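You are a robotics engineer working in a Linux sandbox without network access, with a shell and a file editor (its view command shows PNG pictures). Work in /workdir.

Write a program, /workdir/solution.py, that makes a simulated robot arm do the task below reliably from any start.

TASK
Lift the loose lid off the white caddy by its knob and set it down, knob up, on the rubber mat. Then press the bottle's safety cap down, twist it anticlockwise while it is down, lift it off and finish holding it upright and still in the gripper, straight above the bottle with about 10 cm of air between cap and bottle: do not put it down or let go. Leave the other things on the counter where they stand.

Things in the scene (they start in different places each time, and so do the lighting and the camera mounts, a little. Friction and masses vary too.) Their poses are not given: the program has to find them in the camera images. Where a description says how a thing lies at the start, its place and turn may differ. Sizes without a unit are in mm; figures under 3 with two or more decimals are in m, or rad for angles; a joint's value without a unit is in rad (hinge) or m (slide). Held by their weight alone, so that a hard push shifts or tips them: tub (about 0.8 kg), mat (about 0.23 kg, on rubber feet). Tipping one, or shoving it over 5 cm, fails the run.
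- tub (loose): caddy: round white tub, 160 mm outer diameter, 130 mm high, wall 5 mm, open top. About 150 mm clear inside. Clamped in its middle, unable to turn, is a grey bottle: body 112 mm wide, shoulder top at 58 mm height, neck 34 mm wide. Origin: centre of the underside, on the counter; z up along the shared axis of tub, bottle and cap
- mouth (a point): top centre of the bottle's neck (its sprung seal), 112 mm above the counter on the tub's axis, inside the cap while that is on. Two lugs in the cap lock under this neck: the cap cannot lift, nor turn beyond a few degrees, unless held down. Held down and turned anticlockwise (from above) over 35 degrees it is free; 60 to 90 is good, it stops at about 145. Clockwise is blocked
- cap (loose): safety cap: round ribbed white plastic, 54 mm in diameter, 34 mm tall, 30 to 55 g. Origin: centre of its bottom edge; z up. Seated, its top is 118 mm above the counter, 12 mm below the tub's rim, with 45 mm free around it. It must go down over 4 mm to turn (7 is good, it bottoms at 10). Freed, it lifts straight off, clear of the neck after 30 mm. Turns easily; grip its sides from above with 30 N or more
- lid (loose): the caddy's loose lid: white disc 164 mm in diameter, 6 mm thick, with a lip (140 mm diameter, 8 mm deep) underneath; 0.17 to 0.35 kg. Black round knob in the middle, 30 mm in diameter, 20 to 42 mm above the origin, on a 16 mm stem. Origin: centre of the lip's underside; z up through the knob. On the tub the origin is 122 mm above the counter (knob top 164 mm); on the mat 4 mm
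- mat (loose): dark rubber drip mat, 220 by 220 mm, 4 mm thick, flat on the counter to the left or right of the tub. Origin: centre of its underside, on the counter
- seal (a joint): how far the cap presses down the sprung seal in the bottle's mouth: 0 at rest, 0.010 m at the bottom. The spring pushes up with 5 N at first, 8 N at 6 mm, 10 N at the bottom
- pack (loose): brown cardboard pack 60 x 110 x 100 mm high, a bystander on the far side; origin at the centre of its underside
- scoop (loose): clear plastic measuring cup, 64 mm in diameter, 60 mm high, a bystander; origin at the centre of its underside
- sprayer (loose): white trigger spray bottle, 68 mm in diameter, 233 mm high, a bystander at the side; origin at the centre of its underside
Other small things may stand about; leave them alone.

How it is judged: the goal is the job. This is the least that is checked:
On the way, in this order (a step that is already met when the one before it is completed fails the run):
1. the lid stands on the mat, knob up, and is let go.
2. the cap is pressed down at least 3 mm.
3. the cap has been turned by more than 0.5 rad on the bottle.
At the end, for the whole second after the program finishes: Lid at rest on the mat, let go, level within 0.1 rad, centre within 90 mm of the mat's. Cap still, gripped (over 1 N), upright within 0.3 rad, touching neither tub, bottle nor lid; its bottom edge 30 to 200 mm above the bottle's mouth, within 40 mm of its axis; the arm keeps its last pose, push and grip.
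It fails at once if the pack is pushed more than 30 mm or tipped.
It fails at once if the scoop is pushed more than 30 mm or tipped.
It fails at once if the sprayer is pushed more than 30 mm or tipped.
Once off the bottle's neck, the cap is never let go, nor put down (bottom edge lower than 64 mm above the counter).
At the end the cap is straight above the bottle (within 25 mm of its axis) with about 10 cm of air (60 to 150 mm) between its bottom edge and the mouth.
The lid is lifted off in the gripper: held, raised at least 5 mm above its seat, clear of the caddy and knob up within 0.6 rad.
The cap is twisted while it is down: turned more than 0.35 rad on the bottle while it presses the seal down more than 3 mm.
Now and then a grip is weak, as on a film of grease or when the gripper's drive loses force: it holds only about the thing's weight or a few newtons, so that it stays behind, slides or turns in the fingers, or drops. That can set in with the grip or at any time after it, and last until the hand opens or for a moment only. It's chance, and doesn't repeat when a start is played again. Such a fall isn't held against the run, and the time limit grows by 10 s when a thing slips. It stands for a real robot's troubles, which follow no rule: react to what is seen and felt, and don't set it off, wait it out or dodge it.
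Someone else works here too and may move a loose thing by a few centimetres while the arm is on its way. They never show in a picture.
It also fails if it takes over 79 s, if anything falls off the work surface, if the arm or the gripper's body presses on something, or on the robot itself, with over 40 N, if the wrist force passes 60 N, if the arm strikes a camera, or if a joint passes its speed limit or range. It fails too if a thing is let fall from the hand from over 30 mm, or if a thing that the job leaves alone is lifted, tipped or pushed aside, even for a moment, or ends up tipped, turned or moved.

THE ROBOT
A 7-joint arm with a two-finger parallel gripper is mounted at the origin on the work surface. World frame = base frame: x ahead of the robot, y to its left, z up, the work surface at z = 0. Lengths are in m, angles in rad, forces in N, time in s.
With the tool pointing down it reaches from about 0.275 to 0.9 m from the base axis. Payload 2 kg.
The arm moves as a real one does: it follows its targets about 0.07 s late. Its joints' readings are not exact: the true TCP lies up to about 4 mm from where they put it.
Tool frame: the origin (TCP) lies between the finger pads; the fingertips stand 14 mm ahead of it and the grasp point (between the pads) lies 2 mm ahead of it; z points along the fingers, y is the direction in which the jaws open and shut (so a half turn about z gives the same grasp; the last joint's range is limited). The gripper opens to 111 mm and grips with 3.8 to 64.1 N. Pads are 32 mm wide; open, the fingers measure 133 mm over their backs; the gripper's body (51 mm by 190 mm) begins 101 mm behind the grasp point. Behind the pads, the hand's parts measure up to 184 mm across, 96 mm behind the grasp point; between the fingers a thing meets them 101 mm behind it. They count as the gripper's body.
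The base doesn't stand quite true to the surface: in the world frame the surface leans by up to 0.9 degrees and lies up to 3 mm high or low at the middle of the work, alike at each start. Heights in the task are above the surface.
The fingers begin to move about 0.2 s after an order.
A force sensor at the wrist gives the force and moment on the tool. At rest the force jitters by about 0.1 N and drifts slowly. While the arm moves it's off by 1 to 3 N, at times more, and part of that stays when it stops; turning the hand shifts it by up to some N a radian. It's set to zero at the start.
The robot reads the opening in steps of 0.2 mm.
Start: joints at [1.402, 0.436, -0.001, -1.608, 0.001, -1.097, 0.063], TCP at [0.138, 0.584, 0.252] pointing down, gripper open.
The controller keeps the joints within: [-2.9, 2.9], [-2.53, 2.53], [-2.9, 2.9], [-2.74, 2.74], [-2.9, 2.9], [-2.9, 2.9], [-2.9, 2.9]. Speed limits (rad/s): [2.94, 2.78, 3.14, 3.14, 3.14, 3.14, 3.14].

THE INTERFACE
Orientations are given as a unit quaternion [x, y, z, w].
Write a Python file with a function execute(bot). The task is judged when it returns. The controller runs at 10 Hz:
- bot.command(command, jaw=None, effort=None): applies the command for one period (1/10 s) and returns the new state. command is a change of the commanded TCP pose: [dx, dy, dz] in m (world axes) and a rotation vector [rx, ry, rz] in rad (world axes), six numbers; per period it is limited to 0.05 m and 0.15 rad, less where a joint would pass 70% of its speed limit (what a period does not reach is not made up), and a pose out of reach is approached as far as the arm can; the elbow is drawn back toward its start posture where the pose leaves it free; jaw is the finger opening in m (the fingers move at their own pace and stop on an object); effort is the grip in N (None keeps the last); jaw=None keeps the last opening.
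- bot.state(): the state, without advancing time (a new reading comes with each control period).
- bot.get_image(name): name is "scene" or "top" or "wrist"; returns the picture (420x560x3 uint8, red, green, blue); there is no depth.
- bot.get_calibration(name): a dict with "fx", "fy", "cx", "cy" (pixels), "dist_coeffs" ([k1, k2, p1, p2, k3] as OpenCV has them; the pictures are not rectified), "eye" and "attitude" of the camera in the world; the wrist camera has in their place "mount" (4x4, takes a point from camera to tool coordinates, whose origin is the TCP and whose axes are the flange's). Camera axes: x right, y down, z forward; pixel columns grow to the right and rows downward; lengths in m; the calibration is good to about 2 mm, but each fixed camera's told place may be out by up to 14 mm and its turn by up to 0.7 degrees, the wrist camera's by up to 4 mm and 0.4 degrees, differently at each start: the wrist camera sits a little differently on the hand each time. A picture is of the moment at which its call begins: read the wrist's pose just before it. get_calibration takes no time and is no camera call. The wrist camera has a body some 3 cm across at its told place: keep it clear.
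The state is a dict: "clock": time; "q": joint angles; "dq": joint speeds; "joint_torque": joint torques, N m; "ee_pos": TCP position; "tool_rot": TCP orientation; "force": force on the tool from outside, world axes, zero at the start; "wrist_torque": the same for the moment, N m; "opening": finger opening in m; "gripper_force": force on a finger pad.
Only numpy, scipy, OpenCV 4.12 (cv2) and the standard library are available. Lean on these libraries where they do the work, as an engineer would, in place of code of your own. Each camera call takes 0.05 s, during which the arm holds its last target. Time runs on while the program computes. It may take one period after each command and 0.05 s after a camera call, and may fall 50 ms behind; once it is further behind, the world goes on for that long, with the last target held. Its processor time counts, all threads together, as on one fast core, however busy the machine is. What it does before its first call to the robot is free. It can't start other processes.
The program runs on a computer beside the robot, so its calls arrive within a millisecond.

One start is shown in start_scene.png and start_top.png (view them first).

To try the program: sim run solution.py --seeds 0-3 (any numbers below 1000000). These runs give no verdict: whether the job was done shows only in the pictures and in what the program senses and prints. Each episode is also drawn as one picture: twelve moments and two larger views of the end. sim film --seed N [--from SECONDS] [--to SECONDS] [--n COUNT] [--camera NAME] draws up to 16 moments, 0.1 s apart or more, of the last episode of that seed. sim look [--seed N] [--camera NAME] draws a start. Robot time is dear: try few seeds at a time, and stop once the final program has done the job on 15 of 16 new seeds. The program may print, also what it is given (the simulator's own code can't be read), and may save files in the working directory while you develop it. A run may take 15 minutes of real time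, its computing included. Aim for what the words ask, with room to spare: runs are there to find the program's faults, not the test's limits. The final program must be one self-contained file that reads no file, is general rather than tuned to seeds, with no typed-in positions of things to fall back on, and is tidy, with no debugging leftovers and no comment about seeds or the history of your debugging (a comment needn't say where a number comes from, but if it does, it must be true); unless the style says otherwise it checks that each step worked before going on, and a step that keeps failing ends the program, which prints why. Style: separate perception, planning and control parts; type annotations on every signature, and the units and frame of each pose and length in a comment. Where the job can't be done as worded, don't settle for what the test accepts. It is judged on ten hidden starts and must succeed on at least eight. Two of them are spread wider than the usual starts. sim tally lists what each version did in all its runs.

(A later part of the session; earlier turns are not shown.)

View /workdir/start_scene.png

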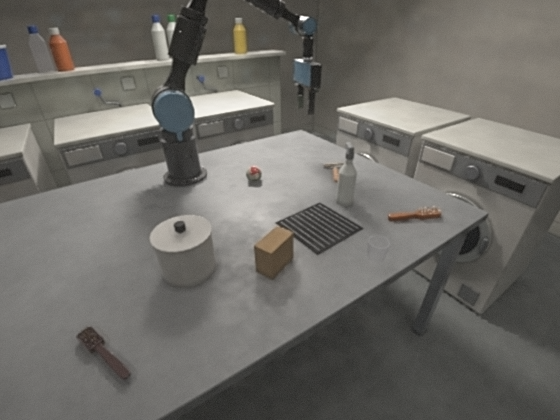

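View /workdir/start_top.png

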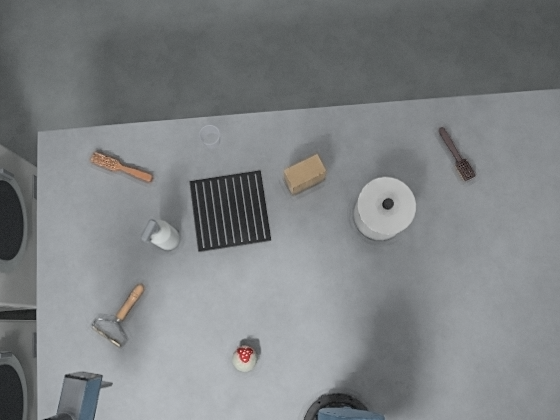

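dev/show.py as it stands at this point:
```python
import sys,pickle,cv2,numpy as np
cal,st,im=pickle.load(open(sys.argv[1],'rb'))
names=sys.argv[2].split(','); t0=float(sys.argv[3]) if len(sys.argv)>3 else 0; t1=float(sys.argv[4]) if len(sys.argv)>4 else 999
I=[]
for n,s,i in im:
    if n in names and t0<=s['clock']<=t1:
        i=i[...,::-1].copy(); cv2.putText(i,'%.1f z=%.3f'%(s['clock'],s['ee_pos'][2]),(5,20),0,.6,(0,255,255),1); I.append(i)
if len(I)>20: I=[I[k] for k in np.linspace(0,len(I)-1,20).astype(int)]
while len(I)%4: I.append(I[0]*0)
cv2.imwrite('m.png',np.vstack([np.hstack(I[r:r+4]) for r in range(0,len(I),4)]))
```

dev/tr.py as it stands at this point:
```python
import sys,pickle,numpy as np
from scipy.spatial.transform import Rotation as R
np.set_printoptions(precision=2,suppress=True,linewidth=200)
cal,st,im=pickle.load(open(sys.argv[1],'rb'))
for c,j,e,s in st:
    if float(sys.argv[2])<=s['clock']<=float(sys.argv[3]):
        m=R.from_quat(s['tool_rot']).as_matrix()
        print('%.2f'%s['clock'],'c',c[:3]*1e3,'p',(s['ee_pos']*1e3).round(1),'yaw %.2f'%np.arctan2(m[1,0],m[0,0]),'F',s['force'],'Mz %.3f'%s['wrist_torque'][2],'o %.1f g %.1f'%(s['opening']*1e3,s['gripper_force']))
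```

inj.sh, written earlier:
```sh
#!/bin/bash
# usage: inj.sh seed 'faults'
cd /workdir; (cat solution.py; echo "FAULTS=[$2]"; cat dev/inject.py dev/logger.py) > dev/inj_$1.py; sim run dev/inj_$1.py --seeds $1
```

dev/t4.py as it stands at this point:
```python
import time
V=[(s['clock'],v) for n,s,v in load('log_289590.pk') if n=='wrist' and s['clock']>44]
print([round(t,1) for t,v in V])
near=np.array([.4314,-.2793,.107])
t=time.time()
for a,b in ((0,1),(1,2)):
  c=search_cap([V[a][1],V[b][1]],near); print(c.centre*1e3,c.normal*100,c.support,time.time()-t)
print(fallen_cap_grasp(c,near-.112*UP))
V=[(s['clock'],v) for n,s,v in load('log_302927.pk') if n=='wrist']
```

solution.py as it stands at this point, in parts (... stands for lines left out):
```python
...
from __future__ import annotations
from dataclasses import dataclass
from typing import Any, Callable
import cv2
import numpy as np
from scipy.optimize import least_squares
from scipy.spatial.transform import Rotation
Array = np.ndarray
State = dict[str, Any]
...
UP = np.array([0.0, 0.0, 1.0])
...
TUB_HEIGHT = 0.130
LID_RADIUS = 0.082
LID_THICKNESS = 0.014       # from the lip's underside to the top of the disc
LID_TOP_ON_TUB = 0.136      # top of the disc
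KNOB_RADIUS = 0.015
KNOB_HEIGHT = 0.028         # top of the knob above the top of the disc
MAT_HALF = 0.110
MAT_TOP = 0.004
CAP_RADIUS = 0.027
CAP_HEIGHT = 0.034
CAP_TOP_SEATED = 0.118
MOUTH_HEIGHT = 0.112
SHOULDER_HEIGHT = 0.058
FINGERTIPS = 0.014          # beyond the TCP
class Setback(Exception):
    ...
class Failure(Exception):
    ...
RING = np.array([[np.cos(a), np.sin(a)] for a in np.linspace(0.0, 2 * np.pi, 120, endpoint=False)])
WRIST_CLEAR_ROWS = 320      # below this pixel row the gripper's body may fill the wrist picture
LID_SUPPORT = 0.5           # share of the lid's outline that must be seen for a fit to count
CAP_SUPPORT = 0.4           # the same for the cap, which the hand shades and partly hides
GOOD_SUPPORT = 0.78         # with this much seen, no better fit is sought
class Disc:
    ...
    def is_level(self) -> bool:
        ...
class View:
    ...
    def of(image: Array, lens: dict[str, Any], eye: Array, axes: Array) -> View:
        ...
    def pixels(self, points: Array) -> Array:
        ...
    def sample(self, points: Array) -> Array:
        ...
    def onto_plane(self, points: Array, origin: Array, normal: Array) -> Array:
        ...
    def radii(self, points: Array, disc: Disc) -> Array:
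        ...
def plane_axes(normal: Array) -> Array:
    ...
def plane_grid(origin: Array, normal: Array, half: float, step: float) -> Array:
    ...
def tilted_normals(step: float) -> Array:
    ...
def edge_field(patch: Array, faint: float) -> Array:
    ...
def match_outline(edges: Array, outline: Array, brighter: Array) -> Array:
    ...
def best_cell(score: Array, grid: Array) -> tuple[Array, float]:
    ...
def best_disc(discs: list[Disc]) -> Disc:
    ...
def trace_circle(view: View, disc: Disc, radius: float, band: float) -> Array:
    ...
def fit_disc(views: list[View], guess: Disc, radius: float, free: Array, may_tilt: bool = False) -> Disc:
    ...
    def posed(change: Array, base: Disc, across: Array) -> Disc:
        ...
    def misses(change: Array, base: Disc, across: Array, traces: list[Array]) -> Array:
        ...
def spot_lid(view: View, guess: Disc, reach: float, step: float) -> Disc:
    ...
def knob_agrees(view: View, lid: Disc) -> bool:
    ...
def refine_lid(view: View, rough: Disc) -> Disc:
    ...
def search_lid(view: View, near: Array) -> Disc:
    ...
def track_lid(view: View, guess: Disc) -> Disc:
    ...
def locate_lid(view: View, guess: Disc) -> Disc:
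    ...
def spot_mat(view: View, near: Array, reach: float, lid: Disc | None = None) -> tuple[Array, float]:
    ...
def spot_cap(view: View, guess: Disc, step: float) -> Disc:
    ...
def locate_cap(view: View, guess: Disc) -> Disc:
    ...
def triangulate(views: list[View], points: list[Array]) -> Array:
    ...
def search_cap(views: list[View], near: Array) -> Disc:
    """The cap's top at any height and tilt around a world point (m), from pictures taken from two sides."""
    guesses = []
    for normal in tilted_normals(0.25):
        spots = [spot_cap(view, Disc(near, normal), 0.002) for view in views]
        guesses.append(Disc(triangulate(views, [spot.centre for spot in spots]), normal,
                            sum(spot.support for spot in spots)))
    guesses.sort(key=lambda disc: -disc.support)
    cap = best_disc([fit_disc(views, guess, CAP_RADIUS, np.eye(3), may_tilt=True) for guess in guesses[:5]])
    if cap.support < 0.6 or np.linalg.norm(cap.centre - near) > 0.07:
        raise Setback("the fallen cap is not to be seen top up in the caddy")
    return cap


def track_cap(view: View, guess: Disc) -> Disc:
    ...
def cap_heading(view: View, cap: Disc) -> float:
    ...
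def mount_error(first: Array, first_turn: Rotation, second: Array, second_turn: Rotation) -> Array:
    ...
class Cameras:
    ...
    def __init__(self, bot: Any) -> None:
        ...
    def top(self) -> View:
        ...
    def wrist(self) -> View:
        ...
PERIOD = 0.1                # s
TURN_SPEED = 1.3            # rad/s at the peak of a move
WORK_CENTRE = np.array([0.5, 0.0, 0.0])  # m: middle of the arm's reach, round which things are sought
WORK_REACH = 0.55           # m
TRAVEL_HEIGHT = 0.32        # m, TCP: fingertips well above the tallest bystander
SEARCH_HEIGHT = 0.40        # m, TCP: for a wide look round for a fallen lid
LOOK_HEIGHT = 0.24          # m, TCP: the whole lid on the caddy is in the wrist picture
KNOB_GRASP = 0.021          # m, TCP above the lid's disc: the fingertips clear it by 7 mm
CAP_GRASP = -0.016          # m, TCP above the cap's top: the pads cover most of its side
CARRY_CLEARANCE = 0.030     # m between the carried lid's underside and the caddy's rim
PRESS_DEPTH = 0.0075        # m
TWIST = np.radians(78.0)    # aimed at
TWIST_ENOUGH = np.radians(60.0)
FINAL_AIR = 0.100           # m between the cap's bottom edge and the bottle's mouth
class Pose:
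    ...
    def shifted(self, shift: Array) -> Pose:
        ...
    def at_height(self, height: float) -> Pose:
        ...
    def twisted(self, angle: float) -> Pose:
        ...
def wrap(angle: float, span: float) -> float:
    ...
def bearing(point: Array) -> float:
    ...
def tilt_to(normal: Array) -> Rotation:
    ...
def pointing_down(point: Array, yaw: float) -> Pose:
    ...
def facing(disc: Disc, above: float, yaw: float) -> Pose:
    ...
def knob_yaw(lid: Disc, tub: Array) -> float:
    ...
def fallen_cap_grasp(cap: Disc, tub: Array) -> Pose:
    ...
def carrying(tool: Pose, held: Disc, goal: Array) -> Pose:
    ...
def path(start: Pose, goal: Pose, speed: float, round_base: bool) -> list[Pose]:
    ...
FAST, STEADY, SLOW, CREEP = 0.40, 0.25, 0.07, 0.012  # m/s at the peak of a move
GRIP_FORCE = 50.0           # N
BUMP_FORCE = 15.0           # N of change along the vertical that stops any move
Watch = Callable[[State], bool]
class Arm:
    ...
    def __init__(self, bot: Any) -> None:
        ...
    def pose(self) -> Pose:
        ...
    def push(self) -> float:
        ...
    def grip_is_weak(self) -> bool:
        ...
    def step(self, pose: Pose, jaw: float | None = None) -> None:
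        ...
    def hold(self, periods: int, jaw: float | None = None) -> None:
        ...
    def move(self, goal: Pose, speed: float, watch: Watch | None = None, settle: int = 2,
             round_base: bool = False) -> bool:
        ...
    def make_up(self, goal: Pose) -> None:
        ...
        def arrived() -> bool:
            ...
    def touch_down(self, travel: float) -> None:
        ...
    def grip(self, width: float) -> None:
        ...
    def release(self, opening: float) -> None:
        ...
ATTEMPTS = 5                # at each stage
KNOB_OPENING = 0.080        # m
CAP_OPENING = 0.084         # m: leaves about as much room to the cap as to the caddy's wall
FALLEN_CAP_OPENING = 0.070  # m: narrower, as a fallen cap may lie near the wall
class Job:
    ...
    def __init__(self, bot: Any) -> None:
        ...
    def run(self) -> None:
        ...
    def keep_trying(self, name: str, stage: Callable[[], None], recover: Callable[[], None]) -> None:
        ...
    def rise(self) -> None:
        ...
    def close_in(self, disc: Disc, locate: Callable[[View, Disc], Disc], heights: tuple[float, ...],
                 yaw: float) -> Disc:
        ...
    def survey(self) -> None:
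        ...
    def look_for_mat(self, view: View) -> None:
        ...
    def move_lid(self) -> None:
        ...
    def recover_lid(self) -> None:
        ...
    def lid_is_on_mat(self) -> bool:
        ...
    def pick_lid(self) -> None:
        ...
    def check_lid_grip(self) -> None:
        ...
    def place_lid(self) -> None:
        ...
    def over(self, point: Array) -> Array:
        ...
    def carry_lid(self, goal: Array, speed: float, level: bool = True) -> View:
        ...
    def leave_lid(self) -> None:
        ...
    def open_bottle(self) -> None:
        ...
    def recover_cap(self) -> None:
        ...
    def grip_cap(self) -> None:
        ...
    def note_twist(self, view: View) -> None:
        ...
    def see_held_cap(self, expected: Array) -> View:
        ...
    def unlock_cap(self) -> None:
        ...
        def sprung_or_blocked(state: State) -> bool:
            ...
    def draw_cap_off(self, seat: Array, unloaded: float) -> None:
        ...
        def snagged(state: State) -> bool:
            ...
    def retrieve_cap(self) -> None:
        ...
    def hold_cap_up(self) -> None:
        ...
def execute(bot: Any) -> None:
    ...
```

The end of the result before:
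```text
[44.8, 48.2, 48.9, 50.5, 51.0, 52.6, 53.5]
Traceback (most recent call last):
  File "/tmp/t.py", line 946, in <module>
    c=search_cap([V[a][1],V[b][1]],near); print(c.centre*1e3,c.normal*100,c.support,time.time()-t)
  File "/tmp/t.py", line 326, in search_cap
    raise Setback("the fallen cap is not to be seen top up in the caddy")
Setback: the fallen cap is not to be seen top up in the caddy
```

```bash
cd /workdir; wc -l solution.py; grep -n "def " solution.py | awk '{print $3}' | cut -d'(' -f1| sort | uniq -d; sed -i 's/((0,1),(1,2))/((1,2),(1,3),(2,3))/' dev/t4.py; cat solution.py dev/ld.py dev/t4.py | sed 's/cap.support < 0.6 or/cap.support < 0.1 or/'> /tmp/t.py; python3 /tmp/t.py
dev/inj.sh 5 '("drop","lid",lambda r,z,a:r>.03),("drop","cap",lambda r,z,a:z>.11)'
```

```text
928 solution.py
Array)
Array,
Disc,
Pose,
View,
__init__
list[View],
[44.8, 48.2, 48.9, 50.5, 51.0, 52.6, 53.5]
[ 439.7 -297.3  125.8] [ 9.8  4.8 99.4] 0.6666666666666666 0.7874188423156738
[ 441.  -295.3  112.7] [ 20.4 -27.9  93.8] 0.7083333333333334 1.524359941482544
[ 440.2 -296.8  118.5] [ 13.5 -13.   98.2] 0.6666666666666666 2.310436725616455
Pose(point=array([ 0.4, -0.3,  0.1]), turn=Rotation.from_matrix(array([[ 0.7, -0.7, -0. ],
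                            [-0.7, -0.7, -0. ],
                            [ 0. ,  0. , -1. ]])))
seed 5: ran (58.79 s, 1.04 s of it while the program computed)
  peaks (forces smoothed over 0.04 s; joint_speed as a share of its limit): {'wrist_N': 15.09, 'joint_speed': 0.39}
  printed:
    INJECT drop lid 12.7
    13.3 s, moving the lid: it slipped out of the fingers
    INJECT drop cap 45.6
    46.2 s, opening the bottle: it slipped out of the fingers
    Done: cap turned 79 degrees, held 99 mm above the mouth
    LOG log_289590.pk
seed 5 drawn, picture: /workdir/pics/film_9_5.png
1 run
```

```bash
cd /workdir; python3 dev/show.py log_289590.pk wrist 13; cat > dev/t4.py <<'E'
import sys
L=[(s,v) for n,s,v in load(sys.argv[1]) if n=='wrist']
for (s,v),(s2,v2) in zip(L,L[1:]):
  if s['clock']>30 and abs(s['opening']-.07)<.003 and abs(s2['opening']-.07)<.003:
    c=search_cap([v,v2],s['ee_pos']-.088*UP); print(s['clock'],s['ee_pos']*1e3,c.centre*1e3,c.normal*100,c.support)
E
cat solution.py dev/ld.py dev/t4.py > /tmp/t4.py; python3 /tmp/t4.py log_289590.pk; python3 dev/tr.py log_289590.pk 52.5 56 | cut -c1-130
```

View /workdir/m.png

View /workdir/pics/film_9_5.png

```text
52.59 c [ 0.    0.   -3.19] p [ 431.1 -281.2  118.7] yaw -1.86 F [ 0.54 -4.27 -0.17] Mz -0.165 o 70.0 g 0.0
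52.69 c [ 0.    0.   -3.04] p [ 431.1 -281.2  115.6] yaw -1.86 F [ 1.29 -3.72 -0.33] Mz -0.176 o 70.0 g 0.0
52.79 c [ 0.    0.   -2.86] p [ 431.1 -281.2  112.6] yaw -1.86 F [ 0.79 -3.97  0.33] Mz -0.184 o 70.0 g 0.0
52.89 c [ 0.    0.   -2.64] p [ 431.1 -281.2  109.8] yaw -1.86 F [ 1.11 -3.81  0.26] Mz -0.170 o 70.0 g 0.0
52.99 c [ 0.   0.  -2.4] p [ 431.1 -281.2  107.3] yaw -1.86 F [ 0.88 -4.12 -0.65] Mz -0.173 o 70.0 g 0.0
53.09 c [ 0.    0.   -2.12] p [ 431.1 -281.2  105. ] yaw -1.86 F [ 1.02 -4.22  0.35] Mz -0.178 o 70.0 g 0.0
53.19 c [ 0.    0.   -1.81] p [ 431.1 -281.2  103.1] yaw -1.86 F [ 1.19 -3.92  0.04] Mz -0.162 o 70.0 g 0.0
53.29 c [ 0.    0.   -1.46] p [ 431.1 -281.2  101.4] yaw -1.86 F [ 1.33 -4.24  0.24] Mz -0.177 o 70.0 g 0.0
53.39 c [ 0.    0.   -1.09] p [ 431.1 -281.2  100.1] yaw -1.86 F [ 1.62 -4.11  0.42] Mz -0.181 o 70.0 g 0.0
53.49 c [ 0.    0.   -0.68] p [ 431.1 -281.2   99.2] yaw -1.86 F [ 1.16 -4.39  0.33] Mz -0.176 o 70.0 g 0.0
53.59 c [ 0.    0.   -0.23] p [ 431.1 -281.2   98.7] yaw -1.86 F [ 1.15 -3.85  0.56] Mz -0.187 o 70.0 g 0.0
53.69 c [0. 0. 0.] p [ 431.  -281.2   98.3] yaw -1.86 F [ 1.32 -3.87  0.45] Mz -0.173 o 70.0 g 0.0
53.79 c [0. 0. 0.] p [ 430.9 -281.1   98. ] yaw -1.86 F [ 1.42 -4.17  0.58] Mz -0.171 o 70.0 g 0.0
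53.89 c [0. 0. 0.] p [ 430.8 -281.    97.9] yaw -1.86 F [ 1.21 -4.14  0.46] Mz -0.173 o 70.0 g 0.0
53.99 c [0. 0. 0.] p [ 430.9 -281.1   98.1] yaw -1.86 F [ 1.29 -4.19  0.45] Mz -0.176 o 70.0 g 0.0
54.09 c [0. 0. 0.] p [ 431.  -281.2   98.4] yaw -1.86 F [ 1.32 -4.31  0.03] Mz -0.182 o 53.6 g 50.4
54.19 c [0. 0. 0.] p [ 431.1 -281.2   98.5] yaw -1.86 F [ 1.16 -3.96  0.03] Mz -0.169 o 53.5 g 49.9
54.29 c [-0.01 -0.    0.89] p [ 431.2 -281.2   98.8] yaw -1.86 F [ 1.12 -4.1  -0.2 ] Mz -0.161 o 53.5 g 49.9
54.39 c [-0.03 -0.01  2.29] p [ 431.  -281.2  100. ] yaw -1.86 F [ 1.46 -4.22 -0.11] Mz -0.163 o 53.5 g 49.9
54.49 c [-0.05 -0.01  3.12] p [ 430.3 -280.7  102.5] yaw -1.86 F [ 1.7  -3.33 -0.42] Mz -0.173 o 53.5 g 49.9
54.59 c [-0.05 -0.01  3.4 ] p [ 430.5 -280.9  106.2] yaw -1.86 F [ 2.1  -3.93 -1.22] Mz -0.173 o 53.5 g 49.9
54.69 c [-0.05 -0.01  3.12] p [ 430.8 -281.2  109.9] yaw -1.86 F [ 0.65 -4.25 -0.64] Mz -0.177 o 53.5 g 49.9
54.79 c [-0.03 -0.01  2.29] p [ 431.  -281.3  112.9] yaw -1.86 F [ 1.06 -3.87 -0.13] Mz -0.168 o 53.5 g 49.9
54.89 c [-0.01 -0.    0.89] p [ 431.  -281.4  114.6] yaw -1.86 F [ 1.33 -3.95 -0.57] Mz -0.171 o 53.5 g 49.9
54.99 c [0.   0.   0.89] p [ 430.9 -281.3  115.1] yaw -1.86 F [ 1.21 -3.95 -0.37] Mz -0.162 o 53.5 g 49.9
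55.09 c [0.   0.   2.51] p [ 430.5 -281.1  116.1] yaw -1.86 F [ 1.05 -3.97 -0.51] Mz -0.175 o 53.5 g 49.9
55.19 c [0.   0.   3.88] p [ 430.5 -281.1  119.1] yaw -1.86 F [ 1.11 -3.98 -0.85] Mz -0.178 o 53.5 g 49.9
55.29 c [0. 0. 5.] p [ 430.7 -281.2  123.8] yaw -1.86 F [ 1.3  -4.56 -1.45] Mz -0.171 o 53.5 g 49.9
55.39 c [0.   0.   5.87] p [ 430.9 -281.3  129.6] yaw -1.86 F [ 1.34 -4.17 -1.05] Mz -0.166 o 53.5 g 49.9
55.49 c [0.   0.   6.49] p [ 430.9 -281.3  135.9] yaw -1.86 F [ 1.76 -4.06 -0.5 ] Mz -0.176 o 53.5 g 49.9
55.59 c [0.   0.   6.87] p [ 431.  -281.3  142.6] yaw -1.86 F [ 2.   -4.56  0.2 ] Mz -0.160 o 53.5 g 49.9
55.69 c [0.   0.   6.99] p [ 431.  -281.3  149.5] yaw -1.86 F [ 1.39 -4.02  0.08] Mz -0.172 o 53.5 g 49.9
55.79 c [0.   0.   6.87] p [ 431.  -281.3  156.4] yaw -1.86 F [ 1.54 -4.63 -0.67] Mz -0.174 o 53.5 g 49.9
55.89 c [0.   0.   6.49] p [ 431.  -281.3  163.1] yaw -1.86 F [ 1.56 -3.38  0.52] Mz -0.163 o 53.5 g 49.9
55.99 c [0.   0.   5.87] p [ 431.  -281.3  169.3] yaw -1.86 F [ 1.54 -4.24  0.16] Mz -0.192 o 53.5 g 49.9
Traceback (most recent call last):
  File "/tmp/t4.py", line 944, in <module>
    c=search_cap([v,v2],s['ee_pos']-.088*UP); print(s['clock'],s['ee_pos']*1e3,c.centre*1e3,c.normal*100,c.support)
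  File "/tmp/t4.py", line 326, in search_cap
    raise Setback("the fallen cap is not to be seen top up in the caddy")
Setback: the fallen cap is not to be seen top up in the caddy
```

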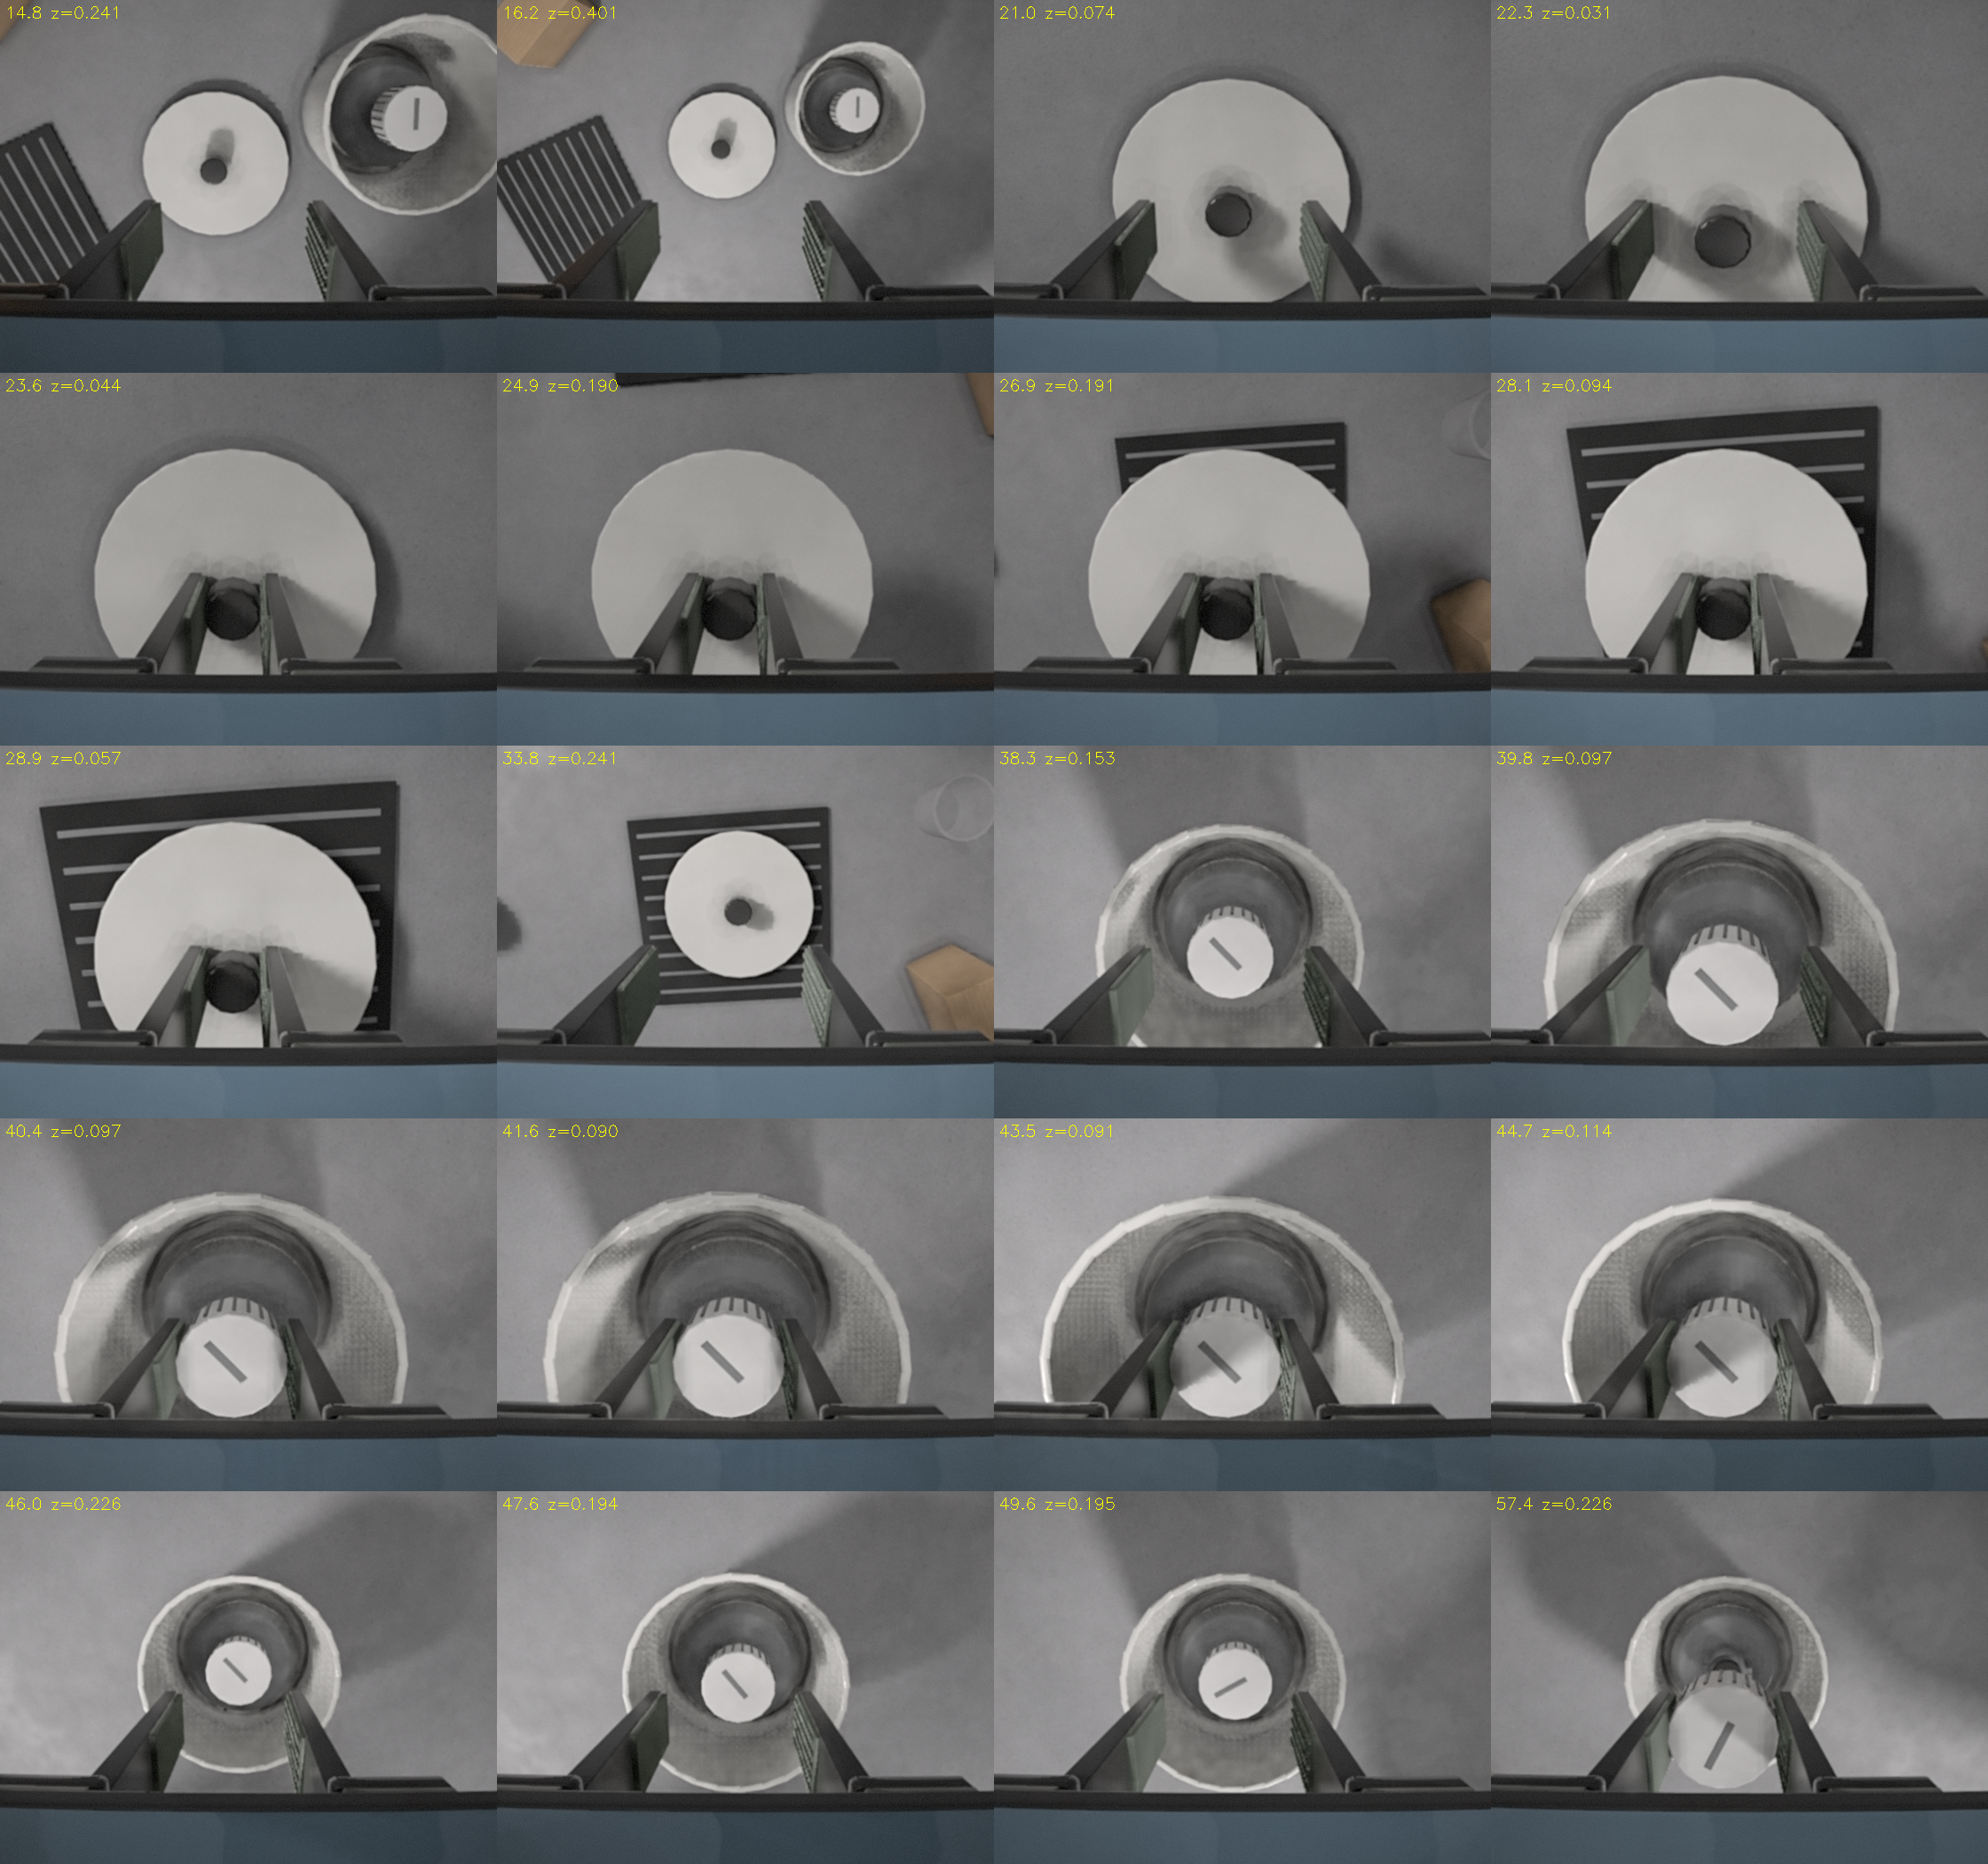

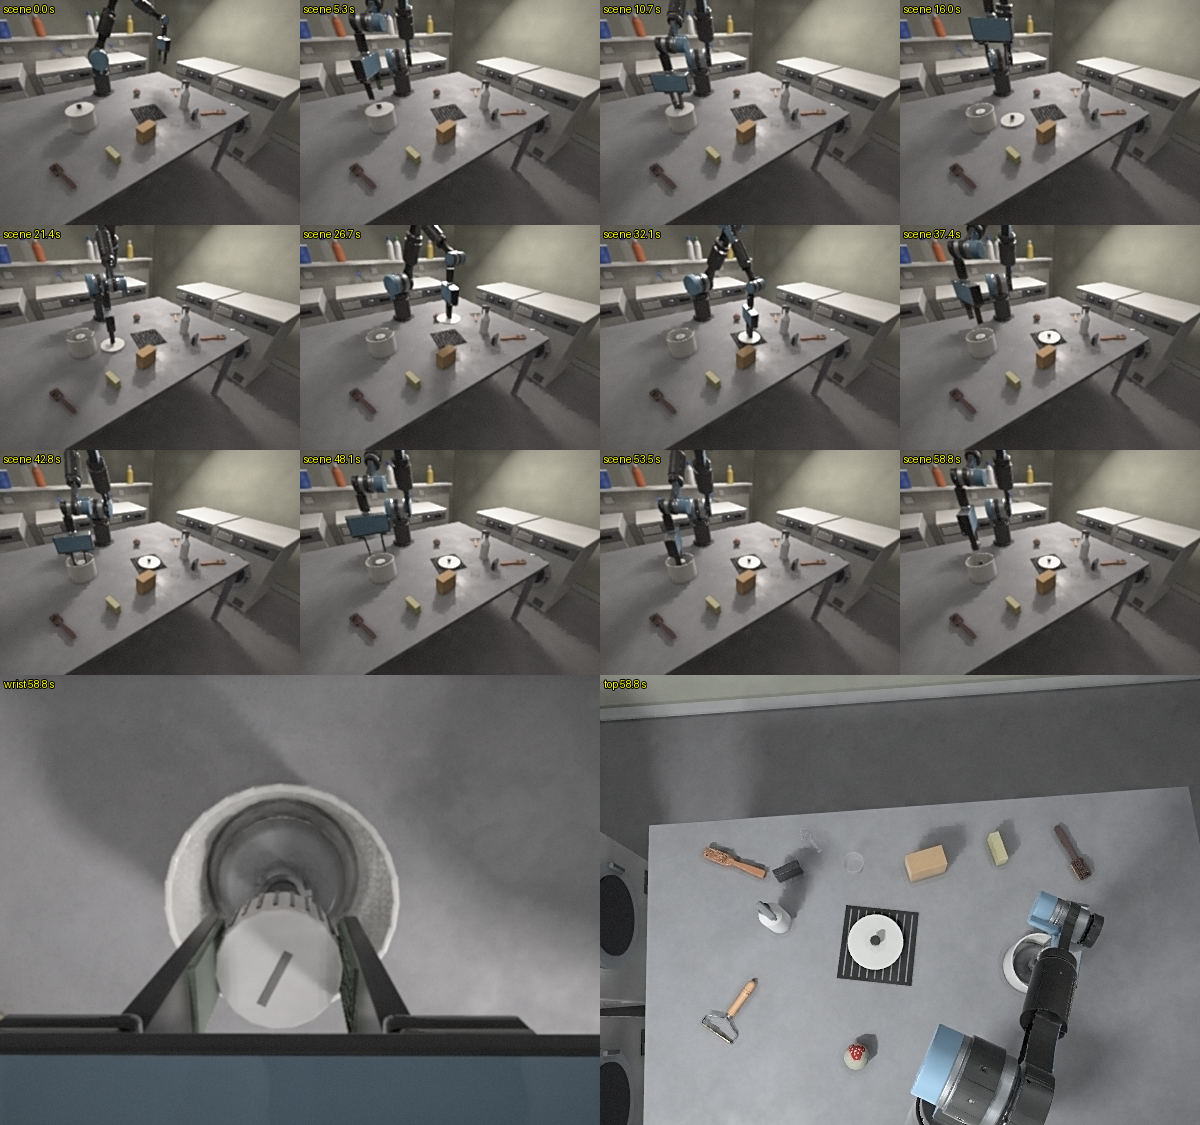

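```bash
cd /workdir; sed -i 's/if cap.support < 0.6 or np/if cap.support < CAP_SUPPORT or np/' solution.py
cat >> dev/ld.py <<'E'
_load=load
def load(fn):
    L=_load(fn); W=[(s,v) for n,s,v in L if n=='wrist'][:2]
    P=[locate_lid(v,Disc(np.r_[s['ee_pos'][:2],.136],UP)).centre for s,v in W]; R=[Rotation.from_quat(s['tool_rot']) for s,v in W]
    sh=mount_error(P[0],R[0],P[1],R[1]); print('shift',sh*1e3)
    return [(n,s,View(v.shade,v.lens,v.eye+Rotation.from_quat(s['tool_rot']).apply(sh),v.axes) if n=='wrist' else v) for n,s,v in L]
E
dev/inj.sh 7 '("drop","cap",lambda r,z,a:z>.07),("drop","cap",lambda r,z,a:z>.11),("drop","cap",lambda r,z,a:z>.09)'
dev/inj.sh 8 '("drop","lid",lambda r,z,a:r>.015),("drop","lid",lambda r,z,a:r>.1),("drop","cap",lambda r,z,a:z>.003)'
```

```text
seed 7: ran (70.66 s, 0.81 s of it while the program computed)
  peaks (forces smoothed over 0.04 s; joint_speed as a share of its limit): {'wrist_N': 11.31, 'joint_speed': 0.38}
  printed:
    INJECT drop cap 32.1
    32.7 s, opening the bottle: it slipped out of the fingers
    INJECT drop cap 43.9
    44.5 s, opening the bottle: it slipped out of the fingers
    INJECT drop cap 56.9
    57.5 s, opening the bottle: it slipped out of the fingers
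    Done: cap turned 78 degrees, held 100 mm above the mouth
    LOG log_270306.pk
seed 7 drawn, picture: /workdir/pics/film_10_7.png
1 run
seed 8: ran (62.21 s, 0.46 s of it while the program computed)
  peaks (forces smoothed over 0.04 s; joint_speed as a share of its limit): {'wrist_N': 14.83, 'joint_speed': 0.38}; upsets: ['mat was moved 16 mm at 30.3 s']
  printed:
    INJECT drop lid 10.9
    11.5 s, moving the lid: it slipped out of the fingers
    INJECT drop lid 18.8
    19.4 s, moving the lid: it slipped out of the fingers
    INJECT drop cap 47.6
    48.3 s, opening the bottle: the grip on the cap does not hold
    54.8 s, opening the bottle: the grip on the cap does not hold
    Done: cap turned 67 degrees, held 99 mm above the mouth
    LOG log_311291.pk
seed 8 drawn, picture: /workdir/pics/film_11_8.png
1 run
```

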